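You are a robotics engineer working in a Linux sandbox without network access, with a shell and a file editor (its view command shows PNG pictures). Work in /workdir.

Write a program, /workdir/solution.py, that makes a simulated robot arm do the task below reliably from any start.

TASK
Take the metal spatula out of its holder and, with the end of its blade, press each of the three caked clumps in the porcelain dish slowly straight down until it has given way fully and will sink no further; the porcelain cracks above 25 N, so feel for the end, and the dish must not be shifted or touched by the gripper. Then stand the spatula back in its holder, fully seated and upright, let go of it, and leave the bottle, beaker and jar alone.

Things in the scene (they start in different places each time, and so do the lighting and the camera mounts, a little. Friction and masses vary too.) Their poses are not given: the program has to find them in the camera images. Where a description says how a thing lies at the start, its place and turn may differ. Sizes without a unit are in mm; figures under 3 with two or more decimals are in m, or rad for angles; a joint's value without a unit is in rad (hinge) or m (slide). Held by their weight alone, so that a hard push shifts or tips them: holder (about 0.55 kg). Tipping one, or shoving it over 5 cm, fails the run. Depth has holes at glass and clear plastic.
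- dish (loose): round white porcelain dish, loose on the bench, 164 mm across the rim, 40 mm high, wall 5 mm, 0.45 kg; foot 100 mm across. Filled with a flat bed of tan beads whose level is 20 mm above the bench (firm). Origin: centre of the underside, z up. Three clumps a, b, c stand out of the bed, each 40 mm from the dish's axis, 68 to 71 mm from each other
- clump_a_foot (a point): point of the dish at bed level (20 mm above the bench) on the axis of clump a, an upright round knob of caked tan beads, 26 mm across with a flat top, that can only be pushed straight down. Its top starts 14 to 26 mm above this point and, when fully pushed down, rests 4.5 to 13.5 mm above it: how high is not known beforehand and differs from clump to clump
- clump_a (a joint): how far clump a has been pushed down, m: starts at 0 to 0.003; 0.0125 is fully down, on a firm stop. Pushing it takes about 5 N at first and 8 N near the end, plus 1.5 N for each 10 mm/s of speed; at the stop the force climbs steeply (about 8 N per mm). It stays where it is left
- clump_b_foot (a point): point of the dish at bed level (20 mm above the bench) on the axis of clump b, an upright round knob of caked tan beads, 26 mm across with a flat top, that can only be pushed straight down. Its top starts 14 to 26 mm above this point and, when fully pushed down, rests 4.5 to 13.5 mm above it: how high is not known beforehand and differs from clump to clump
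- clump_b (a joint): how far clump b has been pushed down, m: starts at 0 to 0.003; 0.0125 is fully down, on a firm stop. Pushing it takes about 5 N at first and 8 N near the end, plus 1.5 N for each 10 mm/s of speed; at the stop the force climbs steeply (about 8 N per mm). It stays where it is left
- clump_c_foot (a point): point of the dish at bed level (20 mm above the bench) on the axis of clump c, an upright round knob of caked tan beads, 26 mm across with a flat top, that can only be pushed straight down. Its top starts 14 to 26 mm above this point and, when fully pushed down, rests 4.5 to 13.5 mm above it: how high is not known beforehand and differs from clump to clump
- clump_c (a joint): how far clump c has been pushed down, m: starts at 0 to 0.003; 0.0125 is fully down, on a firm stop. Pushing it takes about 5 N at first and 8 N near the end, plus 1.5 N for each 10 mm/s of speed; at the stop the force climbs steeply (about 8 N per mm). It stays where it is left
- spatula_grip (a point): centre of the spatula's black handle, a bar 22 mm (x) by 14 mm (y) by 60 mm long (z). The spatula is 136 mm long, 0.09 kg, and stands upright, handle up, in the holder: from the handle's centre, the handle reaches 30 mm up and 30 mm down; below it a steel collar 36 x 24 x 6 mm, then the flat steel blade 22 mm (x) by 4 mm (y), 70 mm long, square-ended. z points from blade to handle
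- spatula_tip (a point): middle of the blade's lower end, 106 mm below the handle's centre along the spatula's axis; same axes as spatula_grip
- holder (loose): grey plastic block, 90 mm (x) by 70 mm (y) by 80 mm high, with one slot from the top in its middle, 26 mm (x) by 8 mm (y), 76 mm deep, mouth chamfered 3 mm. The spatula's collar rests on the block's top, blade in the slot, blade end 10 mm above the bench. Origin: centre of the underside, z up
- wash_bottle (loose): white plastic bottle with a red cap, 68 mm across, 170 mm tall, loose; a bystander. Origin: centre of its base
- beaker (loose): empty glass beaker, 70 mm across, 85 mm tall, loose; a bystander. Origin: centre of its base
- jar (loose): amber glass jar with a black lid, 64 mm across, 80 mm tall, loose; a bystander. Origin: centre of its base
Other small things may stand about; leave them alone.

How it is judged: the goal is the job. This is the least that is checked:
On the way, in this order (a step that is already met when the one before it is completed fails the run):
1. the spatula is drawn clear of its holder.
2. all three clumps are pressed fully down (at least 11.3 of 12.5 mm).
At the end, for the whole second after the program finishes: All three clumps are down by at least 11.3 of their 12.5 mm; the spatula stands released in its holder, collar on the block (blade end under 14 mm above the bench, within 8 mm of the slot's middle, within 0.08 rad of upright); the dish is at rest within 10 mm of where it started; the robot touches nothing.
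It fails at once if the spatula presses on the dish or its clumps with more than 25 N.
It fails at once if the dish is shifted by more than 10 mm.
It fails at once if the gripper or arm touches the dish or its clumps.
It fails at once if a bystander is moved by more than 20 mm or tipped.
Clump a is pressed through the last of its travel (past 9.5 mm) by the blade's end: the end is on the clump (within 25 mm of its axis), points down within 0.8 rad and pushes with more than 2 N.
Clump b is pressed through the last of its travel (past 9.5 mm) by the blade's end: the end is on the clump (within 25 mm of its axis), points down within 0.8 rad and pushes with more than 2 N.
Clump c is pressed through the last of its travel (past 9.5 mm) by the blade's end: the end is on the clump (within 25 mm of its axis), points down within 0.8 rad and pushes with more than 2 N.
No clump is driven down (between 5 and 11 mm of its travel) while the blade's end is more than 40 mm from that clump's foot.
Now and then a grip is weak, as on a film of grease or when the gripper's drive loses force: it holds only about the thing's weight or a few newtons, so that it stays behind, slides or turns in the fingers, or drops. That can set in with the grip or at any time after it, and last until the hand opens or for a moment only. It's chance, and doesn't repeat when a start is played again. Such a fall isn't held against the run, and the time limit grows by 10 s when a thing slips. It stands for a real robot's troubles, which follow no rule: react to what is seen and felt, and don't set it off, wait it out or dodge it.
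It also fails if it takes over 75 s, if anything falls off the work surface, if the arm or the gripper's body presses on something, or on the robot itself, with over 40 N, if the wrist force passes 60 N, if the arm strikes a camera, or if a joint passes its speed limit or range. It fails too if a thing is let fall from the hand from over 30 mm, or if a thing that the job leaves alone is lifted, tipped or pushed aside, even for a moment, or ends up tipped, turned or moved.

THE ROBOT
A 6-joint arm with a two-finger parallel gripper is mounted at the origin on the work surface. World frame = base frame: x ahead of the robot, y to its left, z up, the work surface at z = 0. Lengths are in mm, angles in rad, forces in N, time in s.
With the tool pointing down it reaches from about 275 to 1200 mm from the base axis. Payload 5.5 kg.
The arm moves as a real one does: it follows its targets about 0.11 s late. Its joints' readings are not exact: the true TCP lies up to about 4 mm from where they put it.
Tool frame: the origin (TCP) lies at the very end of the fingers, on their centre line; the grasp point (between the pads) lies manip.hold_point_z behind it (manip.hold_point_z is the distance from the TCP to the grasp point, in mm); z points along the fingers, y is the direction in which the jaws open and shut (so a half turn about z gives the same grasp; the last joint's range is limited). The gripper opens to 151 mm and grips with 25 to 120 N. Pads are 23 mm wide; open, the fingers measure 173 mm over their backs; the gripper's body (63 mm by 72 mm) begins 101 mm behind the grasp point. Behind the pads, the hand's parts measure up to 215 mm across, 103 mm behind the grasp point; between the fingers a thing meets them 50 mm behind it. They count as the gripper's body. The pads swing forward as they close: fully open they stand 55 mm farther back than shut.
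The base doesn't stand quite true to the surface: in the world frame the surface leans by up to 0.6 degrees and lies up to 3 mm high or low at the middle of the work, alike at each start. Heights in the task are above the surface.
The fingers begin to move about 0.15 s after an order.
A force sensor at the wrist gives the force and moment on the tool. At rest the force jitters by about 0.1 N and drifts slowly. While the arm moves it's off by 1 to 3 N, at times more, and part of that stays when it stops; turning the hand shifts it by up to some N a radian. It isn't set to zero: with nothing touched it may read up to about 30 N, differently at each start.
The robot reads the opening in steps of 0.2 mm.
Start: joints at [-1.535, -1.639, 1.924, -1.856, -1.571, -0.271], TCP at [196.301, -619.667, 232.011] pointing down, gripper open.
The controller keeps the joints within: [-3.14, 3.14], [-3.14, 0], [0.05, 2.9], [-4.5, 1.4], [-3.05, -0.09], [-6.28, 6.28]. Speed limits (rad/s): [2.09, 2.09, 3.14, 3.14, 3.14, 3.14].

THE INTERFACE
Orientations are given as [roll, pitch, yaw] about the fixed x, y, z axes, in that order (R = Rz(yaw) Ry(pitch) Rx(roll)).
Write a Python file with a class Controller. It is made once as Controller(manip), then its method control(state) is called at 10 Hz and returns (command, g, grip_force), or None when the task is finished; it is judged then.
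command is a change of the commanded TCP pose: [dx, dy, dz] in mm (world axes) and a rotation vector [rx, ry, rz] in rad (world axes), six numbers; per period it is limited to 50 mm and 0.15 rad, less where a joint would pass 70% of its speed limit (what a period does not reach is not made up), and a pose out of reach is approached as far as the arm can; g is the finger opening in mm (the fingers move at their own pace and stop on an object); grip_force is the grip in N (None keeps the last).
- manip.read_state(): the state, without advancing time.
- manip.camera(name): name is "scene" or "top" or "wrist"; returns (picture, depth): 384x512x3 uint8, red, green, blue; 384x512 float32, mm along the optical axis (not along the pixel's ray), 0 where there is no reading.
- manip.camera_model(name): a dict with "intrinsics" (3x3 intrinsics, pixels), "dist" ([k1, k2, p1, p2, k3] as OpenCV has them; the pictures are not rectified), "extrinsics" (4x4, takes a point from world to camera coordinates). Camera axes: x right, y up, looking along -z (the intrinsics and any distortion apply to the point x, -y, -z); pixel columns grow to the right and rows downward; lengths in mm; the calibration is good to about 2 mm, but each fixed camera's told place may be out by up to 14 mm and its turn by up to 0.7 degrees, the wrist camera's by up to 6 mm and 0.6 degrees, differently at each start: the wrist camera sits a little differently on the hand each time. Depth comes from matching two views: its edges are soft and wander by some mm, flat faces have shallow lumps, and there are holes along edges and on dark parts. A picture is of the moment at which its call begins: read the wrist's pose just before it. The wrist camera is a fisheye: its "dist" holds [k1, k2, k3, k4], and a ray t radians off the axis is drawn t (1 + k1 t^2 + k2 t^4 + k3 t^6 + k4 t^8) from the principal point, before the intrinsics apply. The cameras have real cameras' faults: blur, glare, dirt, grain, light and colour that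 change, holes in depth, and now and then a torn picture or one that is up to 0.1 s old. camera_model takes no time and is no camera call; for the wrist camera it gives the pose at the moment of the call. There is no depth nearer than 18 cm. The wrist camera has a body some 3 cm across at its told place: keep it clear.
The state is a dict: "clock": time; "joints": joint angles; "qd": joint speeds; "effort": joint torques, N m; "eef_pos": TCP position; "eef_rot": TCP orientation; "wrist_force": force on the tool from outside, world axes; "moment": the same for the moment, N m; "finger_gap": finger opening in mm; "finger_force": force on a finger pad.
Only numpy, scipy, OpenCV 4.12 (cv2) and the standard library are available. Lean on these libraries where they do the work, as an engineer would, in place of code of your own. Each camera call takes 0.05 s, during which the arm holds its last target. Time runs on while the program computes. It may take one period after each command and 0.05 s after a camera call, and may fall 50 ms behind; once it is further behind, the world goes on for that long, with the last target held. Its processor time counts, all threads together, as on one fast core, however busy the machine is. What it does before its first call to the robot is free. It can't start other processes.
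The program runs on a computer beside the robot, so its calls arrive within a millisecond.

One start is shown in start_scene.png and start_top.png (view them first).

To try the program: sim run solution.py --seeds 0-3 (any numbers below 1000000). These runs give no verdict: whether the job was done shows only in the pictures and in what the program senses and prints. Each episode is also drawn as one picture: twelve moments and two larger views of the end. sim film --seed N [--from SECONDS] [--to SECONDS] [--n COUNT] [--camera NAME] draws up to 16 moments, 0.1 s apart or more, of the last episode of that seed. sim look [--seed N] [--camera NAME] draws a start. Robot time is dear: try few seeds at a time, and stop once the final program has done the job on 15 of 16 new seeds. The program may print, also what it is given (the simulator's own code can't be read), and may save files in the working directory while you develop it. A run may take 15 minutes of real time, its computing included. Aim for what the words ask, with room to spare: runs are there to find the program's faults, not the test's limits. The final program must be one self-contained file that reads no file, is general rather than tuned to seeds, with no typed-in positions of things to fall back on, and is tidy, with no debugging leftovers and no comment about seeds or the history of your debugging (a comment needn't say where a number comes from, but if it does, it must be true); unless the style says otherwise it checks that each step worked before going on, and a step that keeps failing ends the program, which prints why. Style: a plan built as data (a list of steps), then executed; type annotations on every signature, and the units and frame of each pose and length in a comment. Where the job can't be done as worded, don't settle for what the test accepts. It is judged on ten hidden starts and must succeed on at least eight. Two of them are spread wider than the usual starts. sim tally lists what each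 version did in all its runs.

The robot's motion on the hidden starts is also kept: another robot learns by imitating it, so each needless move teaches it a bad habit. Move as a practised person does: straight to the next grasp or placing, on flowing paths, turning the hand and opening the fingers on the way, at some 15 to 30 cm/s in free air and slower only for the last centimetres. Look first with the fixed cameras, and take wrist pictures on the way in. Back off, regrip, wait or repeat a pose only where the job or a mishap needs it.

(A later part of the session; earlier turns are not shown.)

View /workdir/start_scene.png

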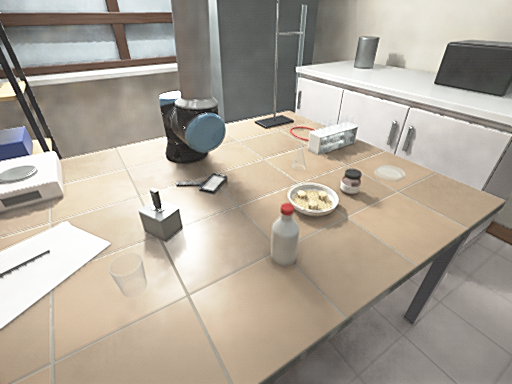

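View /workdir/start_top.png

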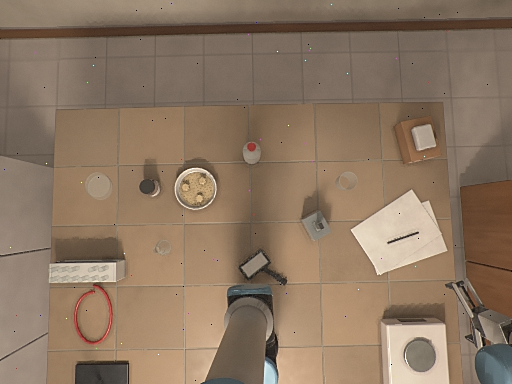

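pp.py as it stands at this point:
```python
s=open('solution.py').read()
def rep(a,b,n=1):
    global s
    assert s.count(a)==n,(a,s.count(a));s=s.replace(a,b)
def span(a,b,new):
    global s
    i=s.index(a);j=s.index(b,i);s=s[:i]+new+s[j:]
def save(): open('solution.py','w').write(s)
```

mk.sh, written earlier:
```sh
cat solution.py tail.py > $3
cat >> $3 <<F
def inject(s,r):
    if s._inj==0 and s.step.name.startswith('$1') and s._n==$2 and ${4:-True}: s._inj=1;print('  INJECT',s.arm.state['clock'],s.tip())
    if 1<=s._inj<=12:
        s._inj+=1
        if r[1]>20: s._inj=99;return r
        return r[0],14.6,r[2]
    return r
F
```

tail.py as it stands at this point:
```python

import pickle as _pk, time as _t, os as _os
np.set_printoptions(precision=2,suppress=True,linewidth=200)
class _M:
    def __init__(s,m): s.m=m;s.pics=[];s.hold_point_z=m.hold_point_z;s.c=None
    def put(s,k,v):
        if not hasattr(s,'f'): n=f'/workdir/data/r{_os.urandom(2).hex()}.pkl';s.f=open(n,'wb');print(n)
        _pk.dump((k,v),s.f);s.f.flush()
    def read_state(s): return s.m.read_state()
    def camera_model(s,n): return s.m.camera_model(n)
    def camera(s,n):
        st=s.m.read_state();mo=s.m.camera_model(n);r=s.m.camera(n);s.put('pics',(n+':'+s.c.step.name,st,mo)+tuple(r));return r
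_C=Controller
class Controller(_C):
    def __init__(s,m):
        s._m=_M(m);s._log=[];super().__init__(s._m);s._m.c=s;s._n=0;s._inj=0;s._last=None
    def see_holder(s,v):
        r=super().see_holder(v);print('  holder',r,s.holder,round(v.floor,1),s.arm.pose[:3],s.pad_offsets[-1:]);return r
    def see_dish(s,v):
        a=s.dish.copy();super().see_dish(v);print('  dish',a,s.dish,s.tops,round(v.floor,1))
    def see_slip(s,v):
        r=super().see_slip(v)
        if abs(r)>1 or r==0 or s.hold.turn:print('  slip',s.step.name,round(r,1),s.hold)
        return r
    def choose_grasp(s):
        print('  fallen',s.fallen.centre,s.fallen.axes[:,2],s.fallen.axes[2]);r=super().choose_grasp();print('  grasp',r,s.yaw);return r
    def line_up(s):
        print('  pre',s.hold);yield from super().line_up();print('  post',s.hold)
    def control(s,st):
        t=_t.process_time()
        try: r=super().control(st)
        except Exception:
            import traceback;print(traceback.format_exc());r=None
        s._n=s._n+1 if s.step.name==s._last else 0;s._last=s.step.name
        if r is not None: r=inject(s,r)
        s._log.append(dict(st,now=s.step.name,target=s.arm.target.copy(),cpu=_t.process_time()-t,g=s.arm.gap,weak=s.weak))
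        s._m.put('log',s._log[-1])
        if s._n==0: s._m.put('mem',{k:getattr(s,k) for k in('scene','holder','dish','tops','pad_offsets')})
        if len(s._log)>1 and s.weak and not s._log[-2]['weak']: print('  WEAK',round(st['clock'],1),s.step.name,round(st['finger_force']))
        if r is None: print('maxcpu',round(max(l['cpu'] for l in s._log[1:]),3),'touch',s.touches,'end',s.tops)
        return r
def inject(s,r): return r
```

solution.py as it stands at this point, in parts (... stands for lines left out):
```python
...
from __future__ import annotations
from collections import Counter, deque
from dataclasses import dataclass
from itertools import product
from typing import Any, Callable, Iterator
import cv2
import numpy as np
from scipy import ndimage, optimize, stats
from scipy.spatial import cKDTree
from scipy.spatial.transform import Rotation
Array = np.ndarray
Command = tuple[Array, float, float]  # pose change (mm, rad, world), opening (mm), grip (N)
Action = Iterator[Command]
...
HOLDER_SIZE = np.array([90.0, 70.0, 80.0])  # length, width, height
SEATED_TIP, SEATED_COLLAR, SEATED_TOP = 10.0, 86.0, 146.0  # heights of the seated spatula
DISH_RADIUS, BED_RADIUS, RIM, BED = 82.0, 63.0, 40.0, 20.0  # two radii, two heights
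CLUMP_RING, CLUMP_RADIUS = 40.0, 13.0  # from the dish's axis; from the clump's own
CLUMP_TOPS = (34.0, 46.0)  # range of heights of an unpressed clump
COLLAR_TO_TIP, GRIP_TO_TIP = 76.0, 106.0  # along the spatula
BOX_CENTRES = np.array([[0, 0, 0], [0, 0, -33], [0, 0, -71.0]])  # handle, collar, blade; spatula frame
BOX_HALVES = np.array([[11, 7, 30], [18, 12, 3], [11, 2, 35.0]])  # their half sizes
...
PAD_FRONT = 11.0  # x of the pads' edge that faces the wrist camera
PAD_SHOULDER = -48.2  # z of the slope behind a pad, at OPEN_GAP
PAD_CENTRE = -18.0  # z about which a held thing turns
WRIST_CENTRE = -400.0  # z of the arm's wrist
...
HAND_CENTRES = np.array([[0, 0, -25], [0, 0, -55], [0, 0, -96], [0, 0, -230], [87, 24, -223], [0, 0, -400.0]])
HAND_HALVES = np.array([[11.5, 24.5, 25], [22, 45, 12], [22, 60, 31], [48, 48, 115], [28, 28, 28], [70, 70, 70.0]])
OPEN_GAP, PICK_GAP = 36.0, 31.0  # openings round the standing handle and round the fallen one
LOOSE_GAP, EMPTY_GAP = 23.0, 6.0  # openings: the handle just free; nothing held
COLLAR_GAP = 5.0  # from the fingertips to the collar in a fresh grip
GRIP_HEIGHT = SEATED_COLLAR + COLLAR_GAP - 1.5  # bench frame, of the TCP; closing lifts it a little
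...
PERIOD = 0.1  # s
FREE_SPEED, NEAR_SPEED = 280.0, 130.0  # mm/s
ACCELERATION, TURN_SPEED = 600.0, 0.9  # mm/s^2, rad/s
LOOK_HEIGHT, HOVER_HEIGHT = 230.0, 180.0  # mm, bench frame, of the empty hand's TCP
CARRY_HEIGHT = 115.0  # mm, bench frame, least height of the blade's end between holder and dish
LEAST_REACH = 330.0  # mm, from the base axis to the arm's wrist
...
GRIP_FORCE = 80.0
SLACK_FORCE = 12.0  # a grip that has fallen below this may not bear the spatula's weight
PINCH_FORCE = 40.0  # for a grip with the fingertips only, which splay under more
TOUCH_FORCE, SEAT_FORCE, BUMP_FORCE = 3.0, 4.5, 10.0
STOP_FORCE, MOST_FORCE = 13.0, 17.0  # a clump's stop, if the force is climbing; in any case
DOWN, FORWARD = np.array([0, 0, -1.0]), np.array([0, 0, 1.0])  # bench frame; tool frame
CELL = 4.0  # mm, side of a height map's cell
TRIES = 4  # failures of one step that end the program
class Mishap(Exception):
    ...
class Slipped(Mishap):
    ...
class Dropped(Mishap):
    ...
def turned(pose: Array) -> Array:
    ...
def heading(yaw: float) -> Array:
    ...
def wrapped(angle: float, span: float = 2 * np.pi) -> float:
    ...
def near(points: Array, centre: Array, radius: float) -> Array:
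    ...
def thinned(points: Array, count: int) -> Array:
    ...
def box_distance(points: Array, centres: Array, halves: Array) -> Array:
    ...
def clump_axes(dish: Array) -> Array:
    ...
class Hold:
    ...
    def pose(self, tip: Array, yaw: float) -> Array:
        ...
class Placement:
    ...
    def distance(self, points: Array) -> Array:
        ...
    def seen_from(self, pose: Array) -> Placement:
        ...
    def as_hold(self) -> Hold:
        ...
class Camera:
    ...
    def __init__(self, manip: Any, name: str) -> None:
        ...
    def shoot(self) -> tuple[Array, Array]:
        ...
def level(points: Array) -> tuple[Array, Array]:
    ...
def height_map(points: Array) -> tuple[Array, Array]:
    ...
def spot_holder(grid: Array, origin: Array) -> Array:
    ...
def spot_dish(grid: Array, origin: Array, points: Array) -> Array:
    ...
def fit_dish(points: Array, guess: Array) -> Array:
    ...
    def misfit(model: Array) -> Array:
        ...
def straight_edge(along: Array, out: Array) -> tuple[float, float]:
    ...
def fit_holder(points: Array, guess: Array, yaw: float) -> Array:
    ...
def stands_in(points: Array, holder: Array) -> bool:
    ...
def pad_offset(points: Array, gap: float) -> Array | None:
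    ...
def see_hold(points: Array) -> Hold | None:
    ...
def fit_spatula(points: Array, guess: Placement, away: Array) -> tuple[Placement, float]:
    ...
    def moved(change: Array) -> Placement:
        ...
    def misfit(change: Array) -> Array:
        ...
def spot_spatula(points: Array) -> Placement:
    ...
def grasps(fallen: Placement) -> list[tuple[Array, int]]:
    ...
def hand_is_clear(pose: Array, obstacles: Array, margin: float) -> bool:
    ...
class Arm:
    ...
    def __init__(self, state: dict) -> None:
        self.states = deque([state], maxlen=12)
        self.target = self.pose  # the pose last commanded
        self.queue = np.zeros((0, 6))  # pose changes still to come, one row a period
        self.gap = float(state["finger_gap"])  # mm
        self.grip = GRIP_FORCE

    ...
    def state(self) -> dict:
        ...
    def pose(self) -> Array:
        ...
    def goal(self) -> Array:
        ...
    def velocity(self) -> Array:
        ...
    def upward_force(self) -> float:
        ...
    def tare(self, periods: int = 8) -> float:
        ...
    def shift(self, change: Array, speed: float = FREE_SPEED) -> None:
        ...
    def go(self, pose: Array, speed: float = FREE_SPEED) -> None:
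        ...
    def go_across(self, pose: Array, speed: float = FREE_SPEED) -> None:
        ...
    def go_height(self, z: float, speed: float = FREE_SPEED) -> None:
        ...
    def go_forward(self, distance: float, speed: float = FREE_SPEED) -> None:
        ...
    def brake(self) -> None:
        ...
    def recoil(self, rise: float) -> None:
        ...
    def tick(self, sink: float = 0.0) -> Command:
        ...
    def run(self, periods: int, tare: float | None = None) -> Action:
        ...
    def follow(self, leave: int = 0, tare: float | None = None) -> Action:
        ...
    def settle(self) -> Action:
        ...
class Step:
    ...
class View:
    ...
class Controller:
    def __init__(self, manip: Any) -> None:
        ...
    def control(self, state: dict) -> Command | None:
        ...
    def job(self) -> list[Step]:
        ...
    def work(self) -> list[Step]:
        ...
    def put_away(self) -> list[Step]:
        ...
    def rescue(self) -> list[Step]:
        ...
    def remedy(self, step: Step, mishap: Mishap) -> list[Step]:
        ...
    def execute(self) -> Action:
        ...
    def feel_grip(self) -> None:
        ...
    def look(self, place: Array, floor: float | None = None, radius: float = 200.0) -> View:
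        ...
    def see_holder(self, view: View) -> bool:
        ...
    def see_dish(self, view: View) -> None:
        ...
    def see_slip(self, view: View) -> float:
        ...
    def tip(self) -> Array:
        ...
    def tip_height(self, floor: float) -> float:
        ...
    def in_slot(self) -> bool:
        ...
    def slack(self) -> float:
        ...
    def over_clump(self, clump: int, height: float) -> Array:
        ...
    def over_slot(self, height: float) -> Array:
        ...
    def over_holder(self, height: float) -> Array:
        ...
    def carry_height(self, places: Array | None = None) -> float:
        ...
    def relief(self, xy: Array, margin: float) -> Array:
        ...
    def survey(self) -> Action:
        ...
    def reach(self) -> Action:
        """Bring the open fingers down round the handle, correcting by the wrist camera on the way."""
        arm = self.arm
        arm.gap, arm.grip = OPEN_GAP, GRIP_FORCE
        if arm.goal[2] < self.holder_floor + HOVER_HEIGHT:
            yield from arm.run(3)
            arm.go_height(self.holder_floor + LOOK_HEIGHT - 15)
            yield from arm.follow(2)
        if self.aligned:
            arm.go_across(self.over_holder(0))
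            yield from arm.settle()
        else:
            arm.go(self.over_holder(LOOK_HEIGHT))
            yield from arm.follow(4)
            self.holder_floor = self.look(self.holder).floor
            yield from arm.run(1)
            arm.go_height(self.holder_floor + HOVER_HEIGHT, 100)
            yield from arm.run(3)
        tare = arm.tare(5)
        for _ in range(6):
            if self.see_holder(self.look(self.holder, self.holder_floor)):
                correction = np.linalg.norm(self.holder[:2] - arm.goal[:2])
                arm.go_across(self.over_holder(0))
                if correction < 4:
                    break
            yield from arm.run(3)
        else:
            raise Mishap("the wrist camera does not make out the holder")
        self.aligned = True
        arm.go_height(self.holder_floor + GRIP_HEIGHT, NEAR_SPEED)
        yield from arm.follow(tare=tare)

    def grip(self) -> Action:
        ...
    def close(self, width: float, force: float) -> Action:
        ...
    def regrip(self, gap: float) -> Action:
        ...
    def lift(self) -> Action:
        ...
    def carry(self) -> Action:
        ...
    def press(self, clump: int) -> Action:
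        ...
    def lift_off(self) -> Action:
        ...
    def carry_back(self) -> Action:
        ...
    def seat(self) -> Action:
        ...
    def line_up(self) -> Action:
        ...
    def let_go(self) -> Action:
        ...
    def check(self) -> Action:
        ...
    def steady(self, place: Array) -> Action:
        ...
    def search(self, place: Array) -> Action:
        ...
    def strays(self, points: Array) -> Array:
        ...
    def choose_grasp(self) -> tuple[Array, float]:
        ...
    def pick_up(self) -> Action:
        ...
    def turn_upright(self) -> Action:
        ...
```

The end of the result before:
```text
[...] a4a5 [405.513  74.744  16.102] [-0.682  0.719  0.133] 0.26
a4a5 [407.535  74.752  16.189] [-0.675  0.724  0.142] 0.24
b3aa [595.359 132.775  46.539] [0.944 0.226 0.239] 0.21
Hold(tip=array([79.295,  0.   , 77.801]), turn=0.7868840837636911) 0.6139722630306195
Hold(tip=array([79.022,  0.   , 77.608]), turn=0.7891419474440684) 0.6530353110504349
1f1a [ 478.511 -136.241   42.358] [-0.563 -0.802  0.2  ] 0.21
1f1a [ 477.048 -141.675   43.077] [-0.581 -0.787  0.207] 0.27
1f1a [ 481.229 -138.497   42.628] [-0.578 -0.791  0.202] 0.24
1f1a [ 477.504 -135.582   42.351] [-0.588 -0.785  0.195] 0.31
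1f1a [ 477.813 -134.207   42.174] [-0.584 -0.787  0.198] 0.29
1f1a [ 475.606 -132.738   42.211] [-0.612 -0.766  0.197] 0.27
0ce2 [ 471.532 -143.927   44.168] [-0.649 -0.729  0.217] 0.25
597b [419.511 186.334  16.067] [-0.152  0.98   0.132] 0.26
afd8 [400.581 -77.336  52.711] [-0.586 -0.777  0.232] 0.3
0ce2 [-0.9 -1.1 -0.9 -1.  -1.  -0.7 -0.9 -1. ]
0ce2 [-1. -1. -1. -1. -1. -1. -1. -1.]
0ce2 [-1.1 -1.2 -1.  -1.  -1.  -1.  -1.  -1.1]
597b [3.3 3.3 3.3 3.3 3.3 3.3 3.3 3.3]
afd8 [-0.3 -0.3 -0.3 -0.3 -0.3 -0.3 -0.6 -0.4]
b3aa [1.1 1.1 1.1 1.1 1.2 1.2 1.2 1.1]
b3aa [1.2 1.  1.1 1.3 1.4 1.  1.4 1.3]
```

```bash
cd /workdir; sed -n '1,75p' solution.py; sed -n '/^# -* the job/,$p' solution.py
```

```text
"""Draw a spatula from its holder, press three clumps down with it, and stand it back.

Lengths are in mm, angles in rad, forces in N and times in s. The frames are:
  world    the robot's base frame.
  bench    world x and y, with z measured up from the work surface as a camera sees it.
  tool     origin at the TCP, z along the fingers, y along the jaws' travel.
  spatula  origin at the handle's centre, z from blade to handle, x across the blade.
A "pose" is the TCP's [x, y, z, roll, pitch, yaw] in the world frame; roll = pi points it down.
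"""
from __future__ import annotations

from collections import Counter, deque
from dataclasses import dataclass
from itertools import product
from typing import Any, Callable, Iterator

import cv2
import numpy as np
from scipy import ndimage, optimize, stats
from scipy.spatial import cKDTree
from scipy.spatial.transform import Rotation

Array = np.ndarray
Command = tuple[Array, float, float]  # pose change (mm, rad, world), opening (mm), grip (N)
Action = Iterator[Command]

# The things, mm. Heights are in the bench frame.
HOLDER_SIZE = np.array([90.0, 70.0, 80.0])  # length, width, height
SEATED_TIP, SEATED_COLLAR, SEATED_TOP = 10.0, 86.0, 146.0  # heights of the seated spatula
DISH_RADIUS, BED_RADIUS, RIM, BED = 82.0, 63.0, 40.0, 20.0  # two radii, two heights
CLUMP_RING, CLUMP_RADIUS = 40.0, 13.0  # from the dish's axis; from the clump's own
CLUMP_TOPS = (34.0, 46.0)  # range of heights of an unpressed clump
COLLAR_TO_TIP, GRIP_TO_TIP = 76.0, 106.0  # along the spatula
BOX_CENTRES = np.array([[0, 0, 0], [0, 0, -33], [0, 0, -71.0]])  # handle, collar, blade; spatula frame
BOX_HALVES = np.array([[11, 7, 30], [18, 12, 3], [11, 2, 35.0]])  # their half sizes

# The hand, mm, tool frame.
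PAD_FRONT = 11.0  # x of the pads' edge that faces the wrist camera
PAD_SHOULDER = -48.2  # z of the slope behind a pad, at OPEN_GAP
PAD_CENTRE = -18.0  # z about which a held thing turns
WRIST_CENTRE = -400.0  # z of the arm's wrist
# Boxes round the hand at PICK_GAP, as centre and half size: pads, knuckles, links, body, camera, wrist.
HAND_CENTRES = np.array([[0, 0, -25], [0, 0, -55], [0, 0, -96], [0, 0, -230], [87, 24, -223], [0, 0, -400.0]])
HAND_HALVES = np.array([[11.5, 24.5, 25], [22, 45, 12], [22, 60, 31], [48, 48, 115], [28, 28, 28], [70, 70, 70.0]])
OPEN_GAP, PICK_GAP = 36.0, 31.0  # openings round the standing handle and round the fallen one
LOOSE_GAP, EMPTY_GAP = 23.0, 6.0  # openings: the handle just free; nothing held
COLLAR_GAP = 5.0  # from the fingertips to the collar in a fresh grip
GRIP_HEIGHT = SEATED_COLLAR + COLLAR_GAP - 1.5  # bench frame, of the TCP; closing lifts it a little

# Motion.
PERIOD = 0.1  # s
FREE_SPEED, NEAR_SPEED = 280.0, 130.0  # mm/s
ACCELERATION, TURN_SPEED = 600.0, 0.9  # mm/s^2, rad/s
LOOK_HEIGHT, HOVER_HEIGHT = 230.0, 180.0  # mm, bench frame, of the empty hand's TCP
CARRY_HEIGHT = 115.0  # mm, bench frame, least height of the blade's end between holder and dish
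LEAST_REACH = 330.0  # mm, from the base axis to the arm's wrist

# Forces, N.
GRIP_FORCE = 80.0
SLACK_FORCE = 12.0  # a grip that has fallen below this may not bear the spatula's weight
PINCH_FORCE = 40.0  # for a grip with the fingertips only, which splay under more
TOUCH_FORCE, SEAT_FORCE, BUMP_FORCE = 3.0, 4.5, 10.0
STOP_FORCE, MOST_FORCE = 13.0, 17.0  # a clump's stop, if the force is climbing; in any case

DOWN, FORWARD = np.array([0, 0, -1.0]), np.array([0, 0, 1.0])  # bench frame; tool frame
CELL = 4.0  # mm, side of a height map's cell
TRIES = 4  # failures of one step that end the program


class Mishap(Exception):
    """A step did not work."""


class Slipped(Mishap):
    """The grip is giving way, with the handle still between the fingers."""
# ---------------------------------------------------------------- the job

@dataclass
class Step:
    name: str
    action: Callable[..., Action]
    args: tuple = ()


@dataclass
class View:
    """One wrist picture."""
    bench: Array  # mm, bench frame: points round the place looked at
    tool: Array  # mm, tool frame: points round the fingers, without bench, dish and holder
    floor: float  # mm, world: z of the bench at the place looked at


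class Controller:
    def __init__(self, manip: Any) -> None:
        self.manip = manip
        self.top, self.wrist = Camera(manip, "top"), Camera(manip, "wrist")
        self.arm = Arm(manip.read_state())
        self.pad_offsets: list[Array] = []  # mm, tool frame: measures of the wrist camera's error
        self.scene = np.empty((0, 3))  # mm, bench frame: whatever stands about besides dish and holder
        self.holder = np.zeros(3)  # world [x, y, yaw]
        self.dish = np.zeros(3)  # world [x, y, bearing of the first clump]
        self.holder_floor = self.dish_floor = 0.0  # mm, world: z of the bench under each
        self.aligned = False  # whether the top camera's error has been taken out
        self.tops = np.full(3, CLUMP_TOPS[1])  # mm, bench frame: heights of the clumps
        self.touches = np.full(3, -np.inf)  # mm, bench frame: where each clump was first felt
        self.unpressed: list[int] = []
        self.hold: Hold | None = None
        self.firm = GRIP_FORCE  # the force with which the present grip was made
        self.weak = False  # whether the present grip has shown itself weak
        self.yaw = 0.0  # rad, world: the hand's yaw that lines the blade up with the slot
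        self.fallen: Placement | None = None  # bench frame, and tool frame once picked up
        self.fallen_floor = 0.0  # mm, world: z of the bench under it
        self.failures: Counter[str] = Counter()
        self.plan = [Step("survey the bench", self.survey)]
        self.script = self.execute()

    def control(self, state: dict) -> Command | None:
        self.arm.states.append(state)
        return next(self.script, None)

    # ---- plans

    def job(self) -> list[Step]:
        """What is left to do with the spatula standing in its holder."""
        if not self.unpressed:
            return []
        return [Step("reach for the spatula", self.reach), Step("grip the handle", self.grip), *self.work()]

    def work(self) -> list[Step]:
        """What is left to do with the spatula in the hand."""
        steps = [Step("lift the spatula", self.lift)]
        if self.unpressed:
            steps.append(Step("carry it to the dish", self.carry))
        for clump in self.unpressed:
            steps += [Step(f"press clump {clump + 1}", self.press, (clump,)), Step("lift off the clump", self.lift_off)]
        return [*steps, Step("carry it back", self.carry_back), *self.put_away()]

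    def put_away(self) -> list[Step]:
        """What is left to do with the blade over the slot."""
        return [Step("seat it", self.seat), Step("let go", self.let_go), Step("check the spatula", self.check)]

    def rescue(self) -> list[Step]:
        """What brings a fallen spatula back into its holder."""
        return [Step("pick the spatula up", self.pick_up), Step("turn it upright", self.turn_upright),
                *self.put_away()]

    def remedy(self, step: Step, mishap: Mishap) -> list[Step]:
        """The plan after a step has failed."""
        if isinstance(mishap, Dropped):
            return [Step("look for the spatula", self.search, (self.arm.pose[:2],))]
        if isinstance(mishap, Slipped):
            return [Step("steady the spatula", self.steady, (np.array(self.arm.states[-2]["eef_pos"][:2]),))]
        if step.action == self.press:
            return [Step("lift off the clump", self.lift_off), *self.work()]
        if step.action == self.seat:
            return [Step("line up with the slot", self.line_up), step, *self.plan]
        return [step, *self.plan]

    def execute(self) -> Action:
        while self.plan:
            self.step = self.plan.pop(0)
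            try:
                for command in self.step.action(*self.step.args):
                    yield command
                    self.feel_grip()
            except Mishap as mishap:
                self.failures[self.step.name] += 1
                print(f"{self.arm.state['clock']:.1f} s, {self.step.name}: {mishap}")
                self.arm.brake()
                if self.failures[self.step.name] >= TRIES:
                    print(f"Stopped: '{self.step.name}' failed {TRIES} times.")
                    yield from self.arm.settle()
                    return
                self.plan = self.remedy(self.step, mishap)
        print("Done: the three clumps are down and the spatula stands in its holder.")

    # ---- sensing

    def feel_grip(self) -> None:
        """Notice a spatula that has gone, and a grip that has lost force."""
        if self.hold is None:
            return
        now, before = self.arm.states[-1], self.arm.states[-2]
        if now["finger_gap"] < EMPTY_GAP:
            raise Dropped("the spatula left the fingers")
        self.weak |= now["finger_force"] < 0.7 * self.firm
        if now["finger_force"] < SLACK_FORCE <= before["finger_force"] and self.fallen is None:
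            raise Slipped("the grip has gone slack")

    def look(self, place: Array, floor: float | None = None, radius: float = 200.0) -> View:
        """Take a wrist picture of the bench round a place (world x, y).

        A picture may be old. In a descent the bench then seems to lie below its known z, floor,
        which tells by how much to take the hand's motion back.
        """
        state = self.manip.read_state()
        points = self.wrist.shoot()[0]
        pose = np.r_[state["eef_pos"], state["eef_rot"]]
        axes = turned(pose)
        if self.hold is None and abs(state["finger_gap"] - OPEN_GAP) < 1 and pose[2] > HOVER_HEIGHT - 10:
            offset = pad_offset((near(points, pose, 70) - pose[:3]) @ axes, state["finger_gap"])
            self.pad_offsets += [] if offset is None else [offset]
        offset = np.median(self.pad_offsets, axis=0) if self.pad_offsets else np.zeros(3)
        points = points - axes @ offset
        bench, plane = level(near(points, place, radius))
        seen = float(plane @ np.r_[place[:2], 1])
        aloft = near(points, pose, 130)
        heights = aloft[:, 2] - aloft[:, :2] @ plane[:2] - plane[2]
        over_holder = np.linalg.norm(aloft[:, :2] - self.holder[:2], axis=1) < 85
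        aloft = aloft[heights > np.where(over_holder, HOLDER_SIZE[2] + 3, CLUMP_TOPS[1] + 6)]
        velocity = self.arm.velocity
        if floor is not None and velocity[2] < -30:
            lag = velocity * np.clip((seen - floor) / velocity[2], 0, PERIOD)
            bench[:, :2] -= lag[:2]
            seen -= lag[2]
        return View(bench, (aloft - pose[:3]) @ axes, seen)

    def see_holder(self, view: View) -> bool:
        """Refine the holder's place; tells whether the view allowed it."""
        try:
            holder = fit_holder(view.bench, self.holder, self.arm.pose[5])
        except Mishap:
            return False
        if not self.aligned:
            self.dish[:2] += holder[:2] - self.holder[:2]
            self.scene[:, :2] += holder[:2] - self.holder[:2]
        self.holder, self.holder_floor = holder, view.floor
        return True

    def see_dish(self, view: View) -> None:
        """Refine the places and heights of the clumps, as far as the view shows them."""
        try:
            dish = fit_dish(view.bench, self.dish)
        except Mishap:
            return
        if np.linalg.norm(dish[:2] - self.dish[:2]) > 16:
            return
        self.dish = dish
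        for clump in self.unpressed:
            heights = near(view.bench, clump_axes(dish)[clump], 7)[:, 2]
            heights = heights[heights < CLUMP_TOPS[1] + 6]
            if len(heights) > 10:
                self.tops[clump] = np.clip(np.median(heights), *CLUMP_TOPS)

    def see_slip(self, view: View) -> float:
        """Update the hold; gives how far (mm) the spatula has slid out of the fingers."""
        hold = see_hold(view.tool)
        if hold is None:
            return 0.0
        slid, self.hold = float(hold.tip[2] - self.hold.tip[2]), hold
        return slid

    def tip(self) -> Array:
        """The blade's end (mm, world)."""
        pose = self.arm.pose
        return pose[:3] + turned(pose) @ self.hold.tip

    def tip_height(self, floor: float) -> float:
        """Height (mm) of the blade's end above a bench at world z = floor."""
        return float(self.tip()[2] - floor)

    def in_slot(self) -> bool:
        """Whether the blade's end is inside the holder."""
        beside = np.linalg.norm(self.tip()[:2] - self.holder[:2])
        return bool(beside < 10 and self.tip_height(self.holder_floor) < HOLDER_SIZE[2] - 4)

    def slack(self) -> float:
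        """How far (mm) the spatula could slide into the hand before its collar meets the fingers."""
        return float(np.linalg.norm(self.hold.tip) - COLLAR_TO_TIP + 3)

    def over_clump(self, clump: int, height: float) -> Array:
        """The pose with the blade's end on a clump's axis at a height (mm, bench frame)."""
        return self.hold.pose(np.r_[clump_axes(self.dish)[clump], self.dish_floor + height], self.yaw)

    def over_slot(self, height: float) -> Array:
        """The pose with the blade's end on the slot's axis at a height (mm, bench frame)."""
        return self.hold.pose(np.r_[self.holder[:2], self.holder_floor + height], self.yaw)

    def over_holder(self, height: float) -> Array:
        """The pose, in line with the standing handle, with the TCP at a height (mm, bench frame)."""
        return np.r_[self.holder[:2], self.holder_floor + height, np.pi, 0, self.holder[2]]

    def carry_height(self, places: Array | None = None) -> float:
        """A safe height (mm, bench frame) for the blade's end between the holder and places (world x, y).

        The places are the clumps unless given.
        """
        places = clump_axes(self.dish) if places is None else places
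        paths = np.linspace(self.holder[:2], places, 25).reshape(-1, 2)
        beside = self.scene[cKDTree(paths).query(self.scene[:, :2])[0] < 35]
        return float(np.max(beside[:, 2] + 20, initial=CARRY_HEIGHT))

    def relief(self, xy: Array, margin: float) -> Array:
        """Heights (mm, bench frame) of dish and holder, widened by a margin (mm), at world (x, y)."""
        radius = np.linalg.norm(xy - self.dish[:2], axis=1)
        heights = np.interp(radius + margin, [BED_RADIUS, DISH_RADIUS - 6], [BED, RIM])
        heights[radius > DISH_RADIUS + margin] = 0
        for axis, top in zip(clump_axes(self.dish), self.tops):
            heights[np.linalg.norm(xy - axis, axis=1) < CLUMP_RADIUS + margin] = top
        across = (xy - self.holder[:2]) @ heading(self.holder[2] + np.array([0, np.pi / 2]))
        heights[np.all(np.abs(across) < HOLDER_SIZE[:2] / 2 + margin, axis=1)] = HOLDER_SIZE[2]
        return heights

    # ---- steps of the job

    def survey(self) -> Action:
        """Find holder, dish and obstacles with the top camera, and lay out the job."""
< truncated lines 308-341 >
...om arm.run(3)
        tare = arm.tare(5)
        for _ in range(6):
            if self.see_holder(self.look(self.holder, self.holder_floor)):
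                correction = np.linalg.norm(self.holder[:2] - arm.goal[:2])
                arm.go_across(self.over_holder(0))
                if correction < 4:
                    break
            yield from arm.run(3)
        else:
            raise Mishap("the wrist camera does not make out the holder")
        self.aligned = True
        arm.go_height(self.holder_floor + GRIP_HEIGHT, NEAR_SPEED)
        yield from arm.follow(tare=tare)

    def grip(self) -> Action:
        """Close on the standing handle."""
        yield from self.close(2 * BOX_HALVES[0, 1], GRIP_FORCE)
        self.yaw = self.holder[2]
        self.hold = Hold(np.array([0, 0, COLLAR_GAP + COLLAR_TO_TIP]))

    def close(self, width: float, force: float) -> Action:
        """Close the fingers on something of a width (mm); they give, so the opening reads less."""
        arm = self.arm
        arm.gap, arm.grip, self.firm, self.weak = 0.0, force, force, False
        yield from arm.run(3)
        for _ in range(8):
            yield arm.tick()
            if abs(arm.state["finger_gap"] - arm.states[-2]["finger_gap"]) < 1.5:
                break
        if arm.state["finger_gap"] < EMPTY_GAP:
            raise Dropped("the fingers closed on nothing")
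        if not width - 10 < arm.state["finger_gap"] < width + 3:
            raise Dropped(f"the fingers closed to {arm.state['finger_gap']:.0f} mm, not on the handle")

    def regrip(self, gap: float) -> Action:
        """With the spatula standing on something, open to a gap (mm) and take the handle again."""
        arm = self.arm
        self.see_slip(self.look(arm.pose))
        hold, self.hold, arm.gap = self.hold, None, gap
        yield from arm.run(3)
        slid = np.linalg.norm(hold.tip) - COLLAR_TO_TIP - COLLAR_GAP
        arm.go_forward(slid, 60)
        yield from arm.follow()
        yield from self.close(2 * BOX_HALVES[0, 1], GRIP_FORCE)
        self.hold = Hold(hold.tip - [0, 0, slid], hold.turn)

    def lift(self) -> Action:
        """Lift the spatula straight up, out of the slot if it is in it, and see that it has come along."""
        arm = self.arm
        arm.go_height(self.over_slot(self.carry_height())[2], 180)
        while len(arm.queue) > 1:
            if self.weak and self.in_slot():
                raise Slipped("the grip is weak")
            yield arm.tick()
        if self.see_slip(self.look(arm.pose)) > 8:
            raise Slipped("the spatula slid in the fingers")

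    def carry(self) -> Action:
        """Carry the spatula over the first clump, looking at the dish on the way in."""
        arm, clump = self.arm, self.unpressed[0]
        arm.go_across(self.over_clump(clump, 0))
        yield from arm.follow(4)
        view = self.look(self.dish)
        self.dish_floor = view.floor
        self.weak |= self.see_slip(view) > 3
        yield from arm.run(1)
        arm.go_height(self.over_clump(clump, CLUMP_TOPS[1] + 20)[2], 110)
        yield from arm.run(3)
        view = self.look(self.dish, self.dish_floor)
        self.weak |= self.see_slip(view) > 3
        self.dish_floor = view.floor
        self.see_dish(view)

    def press(self, clump: int) -> Action:
        """Push a clump straight down until its stop is felt."""
        arm = self.arm
        start = self.over_clump(clump, self.tops[clump] + 3)
        if np.linalg.norm(start[:2] - arm.goal[:2]) > 20:
            arm.go_height(self.over_clump(clump, self.tops[clump] + 9)[2], NEAR_SPEED)
            arm.go_across(start, 160)
            yield from arm.follow(2)
        arm.go(start, 100)
        yield from arm.follow(1, arm.tare())
        yield arm.tick(10)
        tare, push, touch = arm.tare(), 0.0, None
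        while True:
            before, push = push, arm.upward_force - tare
            height = self.tip_height(self.dish_floor)
            if touch is None and push > TOUCH_FORCE:
                touch = height
            if push > MOST_FORCE or push > max(STOP_FORCE, before + 0.7) or height < BED - self.slack():
                break
            yield arm.tick(10 if touch is None else 8 if touch - height < 6 else 5)
        self.touches[clump] = max(self.touches[clump], height if touch is None else touch)
        pressed = push > STOP_FORCE and self.touches[clump] - height > 7.5
        if pressed:
            self.unpressed.remove(clump)
            self.tops[clump] = max(height, BED + 4.5)
        yield arm.tick(-8)
        if not pressed:
            raise Mishap("the clump was not felt to give way down to its stop")

    def lift_off(self) -> Action:
        """Rise from a clump with a sound grip, for the next clump or for the holder."""
        arm = self.arm
        if self.weak:
            arm.go_height(arm.goal[2] + 1.5, 40)  # takes the load off the blade
            yield from arm.run(len(arm.queue) + 1)
            yield from self.regrip(LOOSE_GAP)
        if self.unpressed:
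            arm.go_height(self.over_clump(self.unpressed[0], self.tops[self.unpressed[0]] + 9)[2], 100)
        else:
            arm.go_height(self.over_slot(self.carry_height())[2], 200)
        yield from arm.run(3)
        slid = self.see_slip(self.look(self.dish))
        self.weak |= abs(slid) > 3
        if slid > 3:
            raise Slipped("the spatula stayed behind")

    def carry_back(self) -> Action:
        """Carry the spatula over its slot."""
        arm = self.arm
        arm.go_height(self.over_slot(self.carry_height())[2])
        yield from arm.follow(2)
        arm.go_across(self.over_slot(0))
        yield from arm.follow(2)
        self.see_slip(self.look(self.holder))

    def seat(self) -> Action:
        """Lower the blade into the slot until the collar is felt on the block."""
        arm = self.arm
        mouth = HOLDER_SIZE[2]
        if self.tip_height(self.holder_floor) > mouth + 5:
            arm.go(self.over_slot(mouth + 5), 100)
        yield from arm.follow(1)
        yield arm.tick(20)
        tare, speed = arm.tare(), 20.0
        while arm.upward_force - tare < SEAT_FORCE:
            height = self.tip_height(self.holder_floor)
            if height < SEATED_TIP - self.slack() - 3:
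                raise Mishap("the collar was not felt on the block")
            to_go = height - SEATED_TIP - (arm.pose[2] - arm.target[2])
            speed = 20.0 if height > mouth - 4 else min(speed + 40, float(np.clip(4 * to_go, 8, 110)))
            yield arm.tick(speed)
        height = self.tip_height(self.holder_floor)
        arm.recoil(0.3)
        if height > SEATED_TIP + 5:
            yield arm.tick()
            raise Mishap(f"the blade stopped {height - SEATED_TIP:.0f} mm short")

    def line_up(self) -> Action:
        """Lift clear of the slot and measure holder and hold again, aiming a little aside if that failed."""
        arm = self.arm
        arm.go_height(self.over_slot(CARRY_HEIGHT + 10)[2], NEAR_SPEED)
        yield from arm.settle()
        view = self.look(self.holder)
        self.see_holder(view)
        if self.fallen is None:
            self.see_slip(view)
        else:
            held = view.tool[self.fallen.distance(view.tool) < 9]
            held = held[box_distance(held, HAND_CENTRES[:2], HAND_HALVES[:2]) > 3]
            if len(held) > 80:
                fitted, misfit = fit_spatula(held, self.fallen, FORWARD)
                if misfit < 1.5:
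                    self.fallen, self.hold = fitted, fitted.as_hold()
        aside = (0, 0, 3.5, -3.5)[self.failures["seat it"]]  # mm, across the slot
        self.holder[:2] += aside * heading(self.holder[2] + np.pi / 2)
        self.yaw += wrapped(self.holder[2] - self.yaw, np.pi / 2)
        arm.go_across(self.over_slot(0))
        yield from arm.follow(1)

    def let_go(self) -> Action:
        """Open the fingers and draw them off the handle."""
        arm = self.arm
        self.hold, self.fallen, arm.gap = None, None, OPEN_GAP
        yield from arm.run(3)
        arm.go_forward(-85, 180)
        yield from arm.run(len(arm.queue) + 2)

    def check(self) -> Action:
        """See that the spatula stands in its holder, and go on with what is left."""
        for _ in range(2):
            view = self.look(self.holder)
            self.see_holder(view)
            if stands_in(view.bench, self.holder):
                self.plan = self.job()
                return
            yield self.arm.tick()
        raise Dropped("the spatula does not stand in its holder")

    # ---- steps after a slip or a fall

    def steady(self, place: Array) -> Action:
        """Stop after a slip at a place (world x, y), and grip afresh if the spatula can stand there."""
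        arm = self.arm
        yield arm.tick()
        if arm.state["finger_force"] < SLACK_FORCE:  # the blade's end will have come down at that place
            arm.go_across(np.r_[place, arm.goal[2:]], NEAR_SPEED)
        yield from arm.run(len(arm.queue) + 1)
        hold = see_hold(self.look(arm.pose).tool)
        if hold is None and arm.state["finger_force"] < SLACK_FORCE:
            raise Dropped("the spatula is neither seen nor felt in the fingers")
        self.hold, self.weak = hold or self.hold, True
        height = self.tip_height(self.holder_floor)
        if self.in_slot():
            if not self.unpressed:
                self.plan = self.put_away() if height > SEATED_TIP + 4 else self.put_away()[1:]
                return
            if height > SEATED_TIP + 4:
                yield from self.seat()
            yield from self.regrip(OPEN_GAP)
        elif height < self.relief(self.tip()[None, :2], 3)[0] + 6:
            yield from self.regrip(LOOSE_GAP)
        self.plan = self.work()

    def search(self, place: Array) -> Action:
        """Look for the spatula round the place (world x, y) where it was lost."""
        arm = self.arm
        self.hold, self.fallen, arm.gap, arm.grip = None, None, PICK_GAP, GRIP_FORCE
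        yield from arm.run(2)
        arm.go_height(self.holder_floor + LOOK_HEIGHT)
        yield from arm.follow(2)
        at_holder = np.linalg.norm(place - self.holder[:2]) < 15
        for back, yaw in ((0 if at_holder else 110, 0), (110, 1.5), (110, -1.5)):  # mm, rad
            yaw += self.holder[2]
            stand = place - back * heading(yaw)
            stand *= max(1.0, (LEAST_REACH + 20) / np.linalg.norm(stand))
            arm.go_across(np.r_[stand, 0, np.pi, 0, yaw])
            yield from arm.settle()
            view = self.look(place, radius=330)
            self.see_holder(view)
            if stands_in(view.bench, self.holder):
                self.plan = self.job()
                return
            if np.linalg.norm(place - self.dish[:2]) < 200:
                self.see_dish(view)
            try:
                self.fallen = spot_spatula(self.strays(view.bench))
            except Mishap:
                continue
            self.fallen_floor = view.floor
            self.plan = self.rescue()
            return
        raise Mishap("the spatula is not in view")

    def strays(self, points: Array) -> Array:
        """The bench points that belong to none of the things that stood there at the start."""
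        points = points[(points[:, 2] > self.relief(points[:, :2], 4) + 3.5) & (points[:, 2] < SEATED_TOP + 25)]
        points = points[cKDTree(self.scene[:, :2]).query(points[:, :2], distance_upper_bound=12)[0] > 12]
        return points[cKDTree(points).query_ball_point(points, 7, return_length=True) > 12]

    def choose_grasp(self) -> tuple[Array, float]:
        """A pose (bench frame) and jaw width (mm) in which the fallen spatula can be taken and stood up.

        Also sets the hand's yaw at the holder.
        """
        xy = self.fallen.centre[:2] + np.mgrid[-75:76:3, -75:76:3].reshape(2, -1).T
        ground = np.c_[xy, self.relief(xy, 0)]
        bare = ground[:, 2] == 0
        ground[bare, 2] -= 2.5  # the fingers may come nearer to the bench than to the dish
        far = np.r_[np.mgrid[-84:85:8, -84:85:8].reshape(2, -1).T + self.dish[:2],
                    np.mgrid[-56:57:8, -56:57:8].reshape(2, -1).T + self.holder[:2]]
        around = np.r_[np.c_[far, self.relief(far, 0) - 3], thinned(self.scene, 1500)]
        for pose, side in grasps(self.fallen):
            if not (hand_is_clear(pose, ground, 4) and hand_is_clear(pose, around, 4)):
                continue
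            hold = self.fallen.seen_from(pose).as_hold()
            yaws = wrapped(self.holder[2] + np.array([0, np.pi]) + (1 - side) * np.pi / 2)
            for yaw in sorted(yaws, key=lambda yaw: abs(yaw - pose[5])):
                if hand_is_clear(hold.pose(np.r_[self.holder[:2], SEATED_TIP], yaw), around, 4):
                    self.yaw = yaw
                    return pose, 2 * BOX_HALVES[0, side]
        raise Dropped("the spatula lies where the fingers cannot take it without touching something")

    def pick_up(self) -> Action:
        """Take the fallen spatula by its handle."""
        arm = self.arm
        for distance in (130, 60):  # mm short of the grasp
            pose, width = self.choose_grasp()
            pose[2] += self.fallen_floor
            pose[:3] -= distance * turned(pose)[:, 2]
            if distance > 100:
                arm.go_across(pose)
                yield from arm.follow(3)
            arm.go(pose, 200)
            yield from arm.settle()
            if distance > 100:
                view = self.look(self.fallen.centre)
                if np.linalg.norm(self.fallen.centre[:2] - self.dish[:2]) < 130:
                    self.see_dish(view)
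                strays = self.strays(view.bench)
                strays = strays[self.fallen.distance(strays) < 12]
                if len(strays) < 60:
                    raise Dropped("the spatula is not where it was seen")
                self.fallen, self.fallen_floor = fit_spatula(strays, self.fallen, DOWN)[0], view.floor
        tare = arm.tare(2)
        arm.go_forward(50, 100)
        yield from arm.follow(1)
        arm.go_forward(10, 15)
        for _ in range(len(arm.queue) + 1):
            yield arm.tick()
            if arm.upward_force - tare > SEAT_FORCE:
                arm.recoil(2.5)
                break
        yield from self.close(width, PINCH_FORCE)
        self.fallen = self.fallen.seen_from(arm.pose - np.r_[0, 0, self.fallen_floor, 0, 0, 0])
        self.hold = self.fallen.as_hold()

    def turn_upright(self) -> Action:
        """Lift the spatula that was picked up and bring it upright over the slot."""
        arm = self.arm
        height = self.carry_height(arm.pose[None, :2]) + 10
        arm.go_height(max(self.over_slot(height)[2], self.holder_floor + LOOK_HEIGHT))
        yield from arm.follow(3)
        arm.go_across(self.over_slot(height))
        yield from arm.follow(2)
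        yield from self.line_up()
```

```bash
cd /workdir; cat > p8.py <<'E'
from pp import *
span("        tare, push, touch = arm.tare(), 0.0, None","    def lift_off(",'''        tare, pushes = arm.tare(), deque([0.0], maxlen=4)
        while True:
            push, height = arm.upward_force - tare, self.tip_height(self.dish_floor)
            pushes.append(push)
            if push > TOUCH_FORCE:
                self.touches[clump] = max(self.touches[clump], height)
            travel = self.touches[clump] - height  # mm since the first touch
            stopped = push > MOST_FORCE or (push > STOP_FORCE and push - pushes[0] > 3)
            if stopped or height < BED - self.play():
                break
            yield arm.tick(10 if travel < 0 else 8 if travel < 6 else 5)  # mm/s
        pressed = stopped and travel > LEAST_TRAVEL
        if pressed:
            print(f"Clump {clump + 1} is on its stop: {travel:.1f} mm after first touch, at {push:.1f} N.")
            self.unpressed.remove(clump)
            self.tops[clump] = height
        yield arm.tick(-8)
        if not pressed:
            raise Mishap("the clump was not felt to give way down to its stop")

''')
rep("COLLAR_TO_TIP, GRIP_TO_TIP =","LEAST_TRAVEL = 7.5  # a stop felt sooner after the first touch is not a clump's\nCOLLAR_TO_TIP, GRIP_TO_TIP =")
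rep("self.slack()","self.play()");rep("def slack(self)","def play(self)")
rep("3.0, 4.5, 10.0","3.0, 5.5, 10.0");rep("280.0, 130.0","280.0, 150.0")
rep("        if self.weak:\n            arm.go_height(arm.goal[2] + 1.5","        if self.weak and self.can_stand():\n            arm.go_height(arm.goal[2] + 1.5")
rep("        elif height < self.relief(self.tip()[None, :2], 3)[0] + 6:","        elif self.can_stand():")
rep("    def play(self)",'''    def can_stand(self) -> bool:
        """Whether the blade's end is on, or just above, something that would bear it."""
        return bool(self.tip_height(self.holder_floor) < self.relief(self.tip()[None, :2], 3)[0] + 8)

    def play(self)''')
rep('''        arm.go_across(self.over_clump(clump, 0))
        yield from arm.follow(4)''','''        arm.go_across(self.over_clump(clump, 0))
        yield from arm.run(max(len(arm.queue) - 4, 3))''')
rep("        self.firm = GRIP_FORCE  # the force with which the present grip was made\n","")
rep("0.7 * self.firm","0.7 * self.arm.grip")
rep("arm.gap, arm.grip, self.firm, self.weak = 0.0, force, force, False","arm.gap, arm.grip, self.weak = 0.0, force, False")
rep("self.hold, self.fallen, arm.gap, arm.grip = None, None, PICK_GAP, GRIP_FORCE","self.hold, self.fallen, arm.gap = None, None, PICK_GAP")
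rep("arm.gap, arm.grip = OPEN_GAP, GRIP_FORCE","arm.gap = OPEN_GAP")
rep("        self.grip = GRIP_FORCE\n","        self.grip = GRIP_FORCE  # N\n")
import pp
pp.s=pp.s.replace("self.step","step")
rep('''    def execute(self) -> Action:
''','''    def execute(self) -> Action:
        """Work through the plan, putting a remedy in its place when a step fails."""
''')
rep('''        return [Step("pick the spatula up", self.pick_up), Step("turn it upright", self.turn_upright),
                *self.put_away()]''','''        return [Step("go to the fallen spatula", self.approach_fallen), Step("pick it up", self.pick_up),
                Step("turn it upright", self.turn_upright), *self.put_away()]''')
span("    def pick_up(self)","        tare = arm.tare(2)",'''    def short_of(self, grasp: Array, distance: float) -> Array:
        """The pose a distance (mm) back along the fingers from a grasp given in the bench frame."""
        return grasp + np.r_[[0, 0, self.fallen_floor] - distance * turned(grasp)[:, 2], 0, 0, 0]

    def approach_fallen(self) -> Action:
        """Bring the hand in line with the fallen spatula and measure it again from there."""
        arm = self.arm
        pose = self.short_of(self.choose_grasp()[0], 130)
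        arm.go_across(pose)
        yield from arm.follow(3)
        arm.go(pose, 200)
        yield from arm.settle()
        view = self.look(self.fallen.centre)
        if np.linalg.norm(self.fallen.centre[:2] - self.dish[:2]) < 130:
            self.see_dish(view)
        strays = self.strays(view.bench)
        strays = strays[self.fallen.distance(strays) < 12]
        if len(strays) < 60:
            raise Dropped("the spatula is not where it was seen")
        self.fallen, self.fallen_floor = fit_spatula(strays, self.fallen, DOWN)[0], view.floor

    def pick_up(self) -> Action:
        """Take the fallen spatula by its handle, feeling for what it lies on."""
        arm = self.arm
        grasp, width = self.choose_grasp()
        arm.go(self.short_of(grasp, 60), 200)
        yield from arm.settle()
''')
rep("    args: tuple = ()\n","    args: tuple = ()\n",1)
rep('''class Step:
''','''class Step:
    """One entry of a plan: a generator of commands, and its arguments."""
''')
rep('''class Controller:
''','''class Controller:
    """Builds the job as a list of steps from what the cameras show, and carries it out."""

''')
save()
t=open('tail.py').read()
t=t.replace("    def see_holder(s,v)","""    @property
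    def step(s):
        f=s.script.gi_frame
        if f is not None: s._st=f.f_locals['step']
        return s._st
    def see_holder(s,v)""")
open('tail.py','w').write(t)
E
python3 p8.py; awk 'length>120' solution.py; cat solution.py tail.py > dev.py
sh mk.sh "press" 14 d1.py "len(s.unpressed)==2"; sh mk.sh "carry it back" 5 d3.py
(sim run d1.py --seeds 15;sim run d3.py --seeds 16,20) | grep -v -e 'holder True' -e printed:
```

```text
seed 15: ran (28.2 s, 0.05 s of it while the program computed)
  peaks (forces smoothed over 0.04 s; joint_speed as a share of its limit): {'wrist_N': 14.96, 'joint_speed': 0.29}
    /workdir/data/r4257.pkl
      slip lift the spatula 1.1 Hold(tip=array([ 0.  ,  0.  , 82.07]), turn=0.0)
      dish [490.99 132.43   0.76] [493.09 127.82   0.74] [41.73 36.51 39.73] -2.0
    Clump 2 is on its stop: 10.8 mm after first touch, at 13.9 N.
      INJECT 11.15 [522.94 154.79  37.13]
    11.3 s, press clump 1: the grip has gone slack
      WEAK 11.3 steady the spatula 0
      dish [493.09 127.82   0.74] [492.93 128.52   0.73] [40.33 23.91 39.3 ] -1.7
    Clump 1 is on its stop: 13.1 mm after first touch, at 14.4 N.
    Clump 3 is on its stop: 11.7 mm after first touch, at 14.8 N.
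    Done: the three clumps are down and the spatula stands in its holder.
    maxcpu 0.085 touch [39.89 34.73 37.41] end [26.81 23.91 25.75]
seed 15 drawn, picture: /workdir/pics/film_50_15.png
1 run
seed 16: ran (37.83 s, 0.08 s of it while the program computed)
  peaks (forces smoothed over 0.04 s; joint_speed as a share of its limit): {'wrist_N': 21.9, 'joint_speed': 0.49}
    /workdir/data/r0d3a.pkl
      dish [ 642.33 -115.02    0.33] [ 637.98 -110.95    0.33] [38.4  42.14 40.1 ] -0.1
    Clump 3 is on its stop: 13.6 mm after first touch, at 13.2 N.
    Clump 1 is on its stop: 12.5 mm after first touch, at 14.7 N.
    Clump 2 is on its stop: 12.6 mm after first touch, at 13.4 N.
      INJECT 20.2 [606.78 -81.77 108.19]
    20.4 s, carry it back: the grip has gone slack
      WEAK 20.4 steady the spatula 0
    21.3 s, steady the spatula: the spatula is neither seen nor felt in the fingers
      holder False [453.5  273.79   0.42] -1.0 [ 502.32 -117.39  227.27] [array([-1.14, -1.54, -1.53])]
      dish [ 637.98 -110.95    0.33] [ 638.73 -111.26    0.32] [25.02 28.63 25.63] -1.0
      fallen [543.47  69.27  15.36] [-0.34  0.93  0.13] [-0.06 -0.99  0.13]
      grasp (array([543.81,  68.1 ,  13.77,   3.07,  -0.65,  -1.17]), np.float64(22.0)) -1.1475398365305445
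      fallen [542.2   75.17  16.2 ] [-0.35  0.93  0.14] [ 0.02 -0.99  0.14]
      grasp (array([543.09,  72.94,  13.01,   3.16,  -0.65,  -1.22]), np.float64(22.0)) -1.1475398365305445
      pre Hold(tip=array([74.7 , -0.  , 71.09]), turn=0.7850472270375388)
      post Hold(tip=array([75.  ,  0.  , 71.23]), turn=0.7874971374348217)
    Done: the three clumps are down and the spatula stands in its holder.
    maxcpu 0.274 touch [37.48 41.27 39.21] end [25.02 28.63 25.63]
seed 20: ran (37.94 s, 0.09 s of it while the program computed)
  peaks (forces smoothed over 0.04 s; joint_speed as a share of its limit): {'wrist_N': 16.2, 'joint_speed': 0.58}
    /workdir/data/rdf2b.pkl
      dish [ 583.67 -296.89   -0.18] [ 580.01 -293.57   -0.17] [36.64 40.63 40.2 ] 2.0
    Clump 3 is on its stop: 13.6 mm after first touch, at 15.1 N.
    Clump 1 is on its stop: 12.0 mm after first touch, at 14.1 N.
    Clump 2 is on its stop: 12.6 mm after first touch, at 15.1 N.
      INJECT 20.05 [ 566.11 -253.    110.02]
    20.2 s, carry it back: the grip has gone slack
      WEAK 20.2 steady the spatula 0
    21.1 s, steady the spatula: the spatula is neither seen nor felt in the fingers
      holder False [528.16 208.59   0.59] 1.4 [ 473.87 -304.14  229.15] [array([ 2.66, -0.53, -2.09])]
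      dish [ 580.01 -293.57   -0.17] [ 578.83 -293.31   -0.17] [23.7  26.16 24.86] 1.4
      fallen [ 503.85 -104.95   15.59] [-0.56  0.82  0.14] [-0.02 -0.99  0.14]
      grasp (array([ 505.16, -106.98,   12.4 ,    3.12,   -0.65,   -0.95]), np.float64(22.0)) -0.9790111931547525
      fallen [504.29 -97.96  16.02] [-0.57  0.81  0.14] [-0.01 -0.99  0.14]
      grasp (array([504.96, -98.96,  14.43,   3.12,  -0.65,  -0.95]), np.float64(22.0)) -0.9790111931547525
      pre Hold(tip=array([74.73, -0.  , 73.03]), turn=0.785093490729273)
      post Hold(tip=array([75.58, -0.  , 74.48]), turn=0.7847677457597686)
    Done: the three clumps are down and the spatula stands in its holder.
    maxcpu 0.296 touch [35.71 38.71 38.49] end [23.7  26.16 24.86]
seed 16 drawn, picture: /workdir/pics/film_52_16.png
seed 20 drawn, picture: /workdir/pics/film_52_20.png
2 run
```

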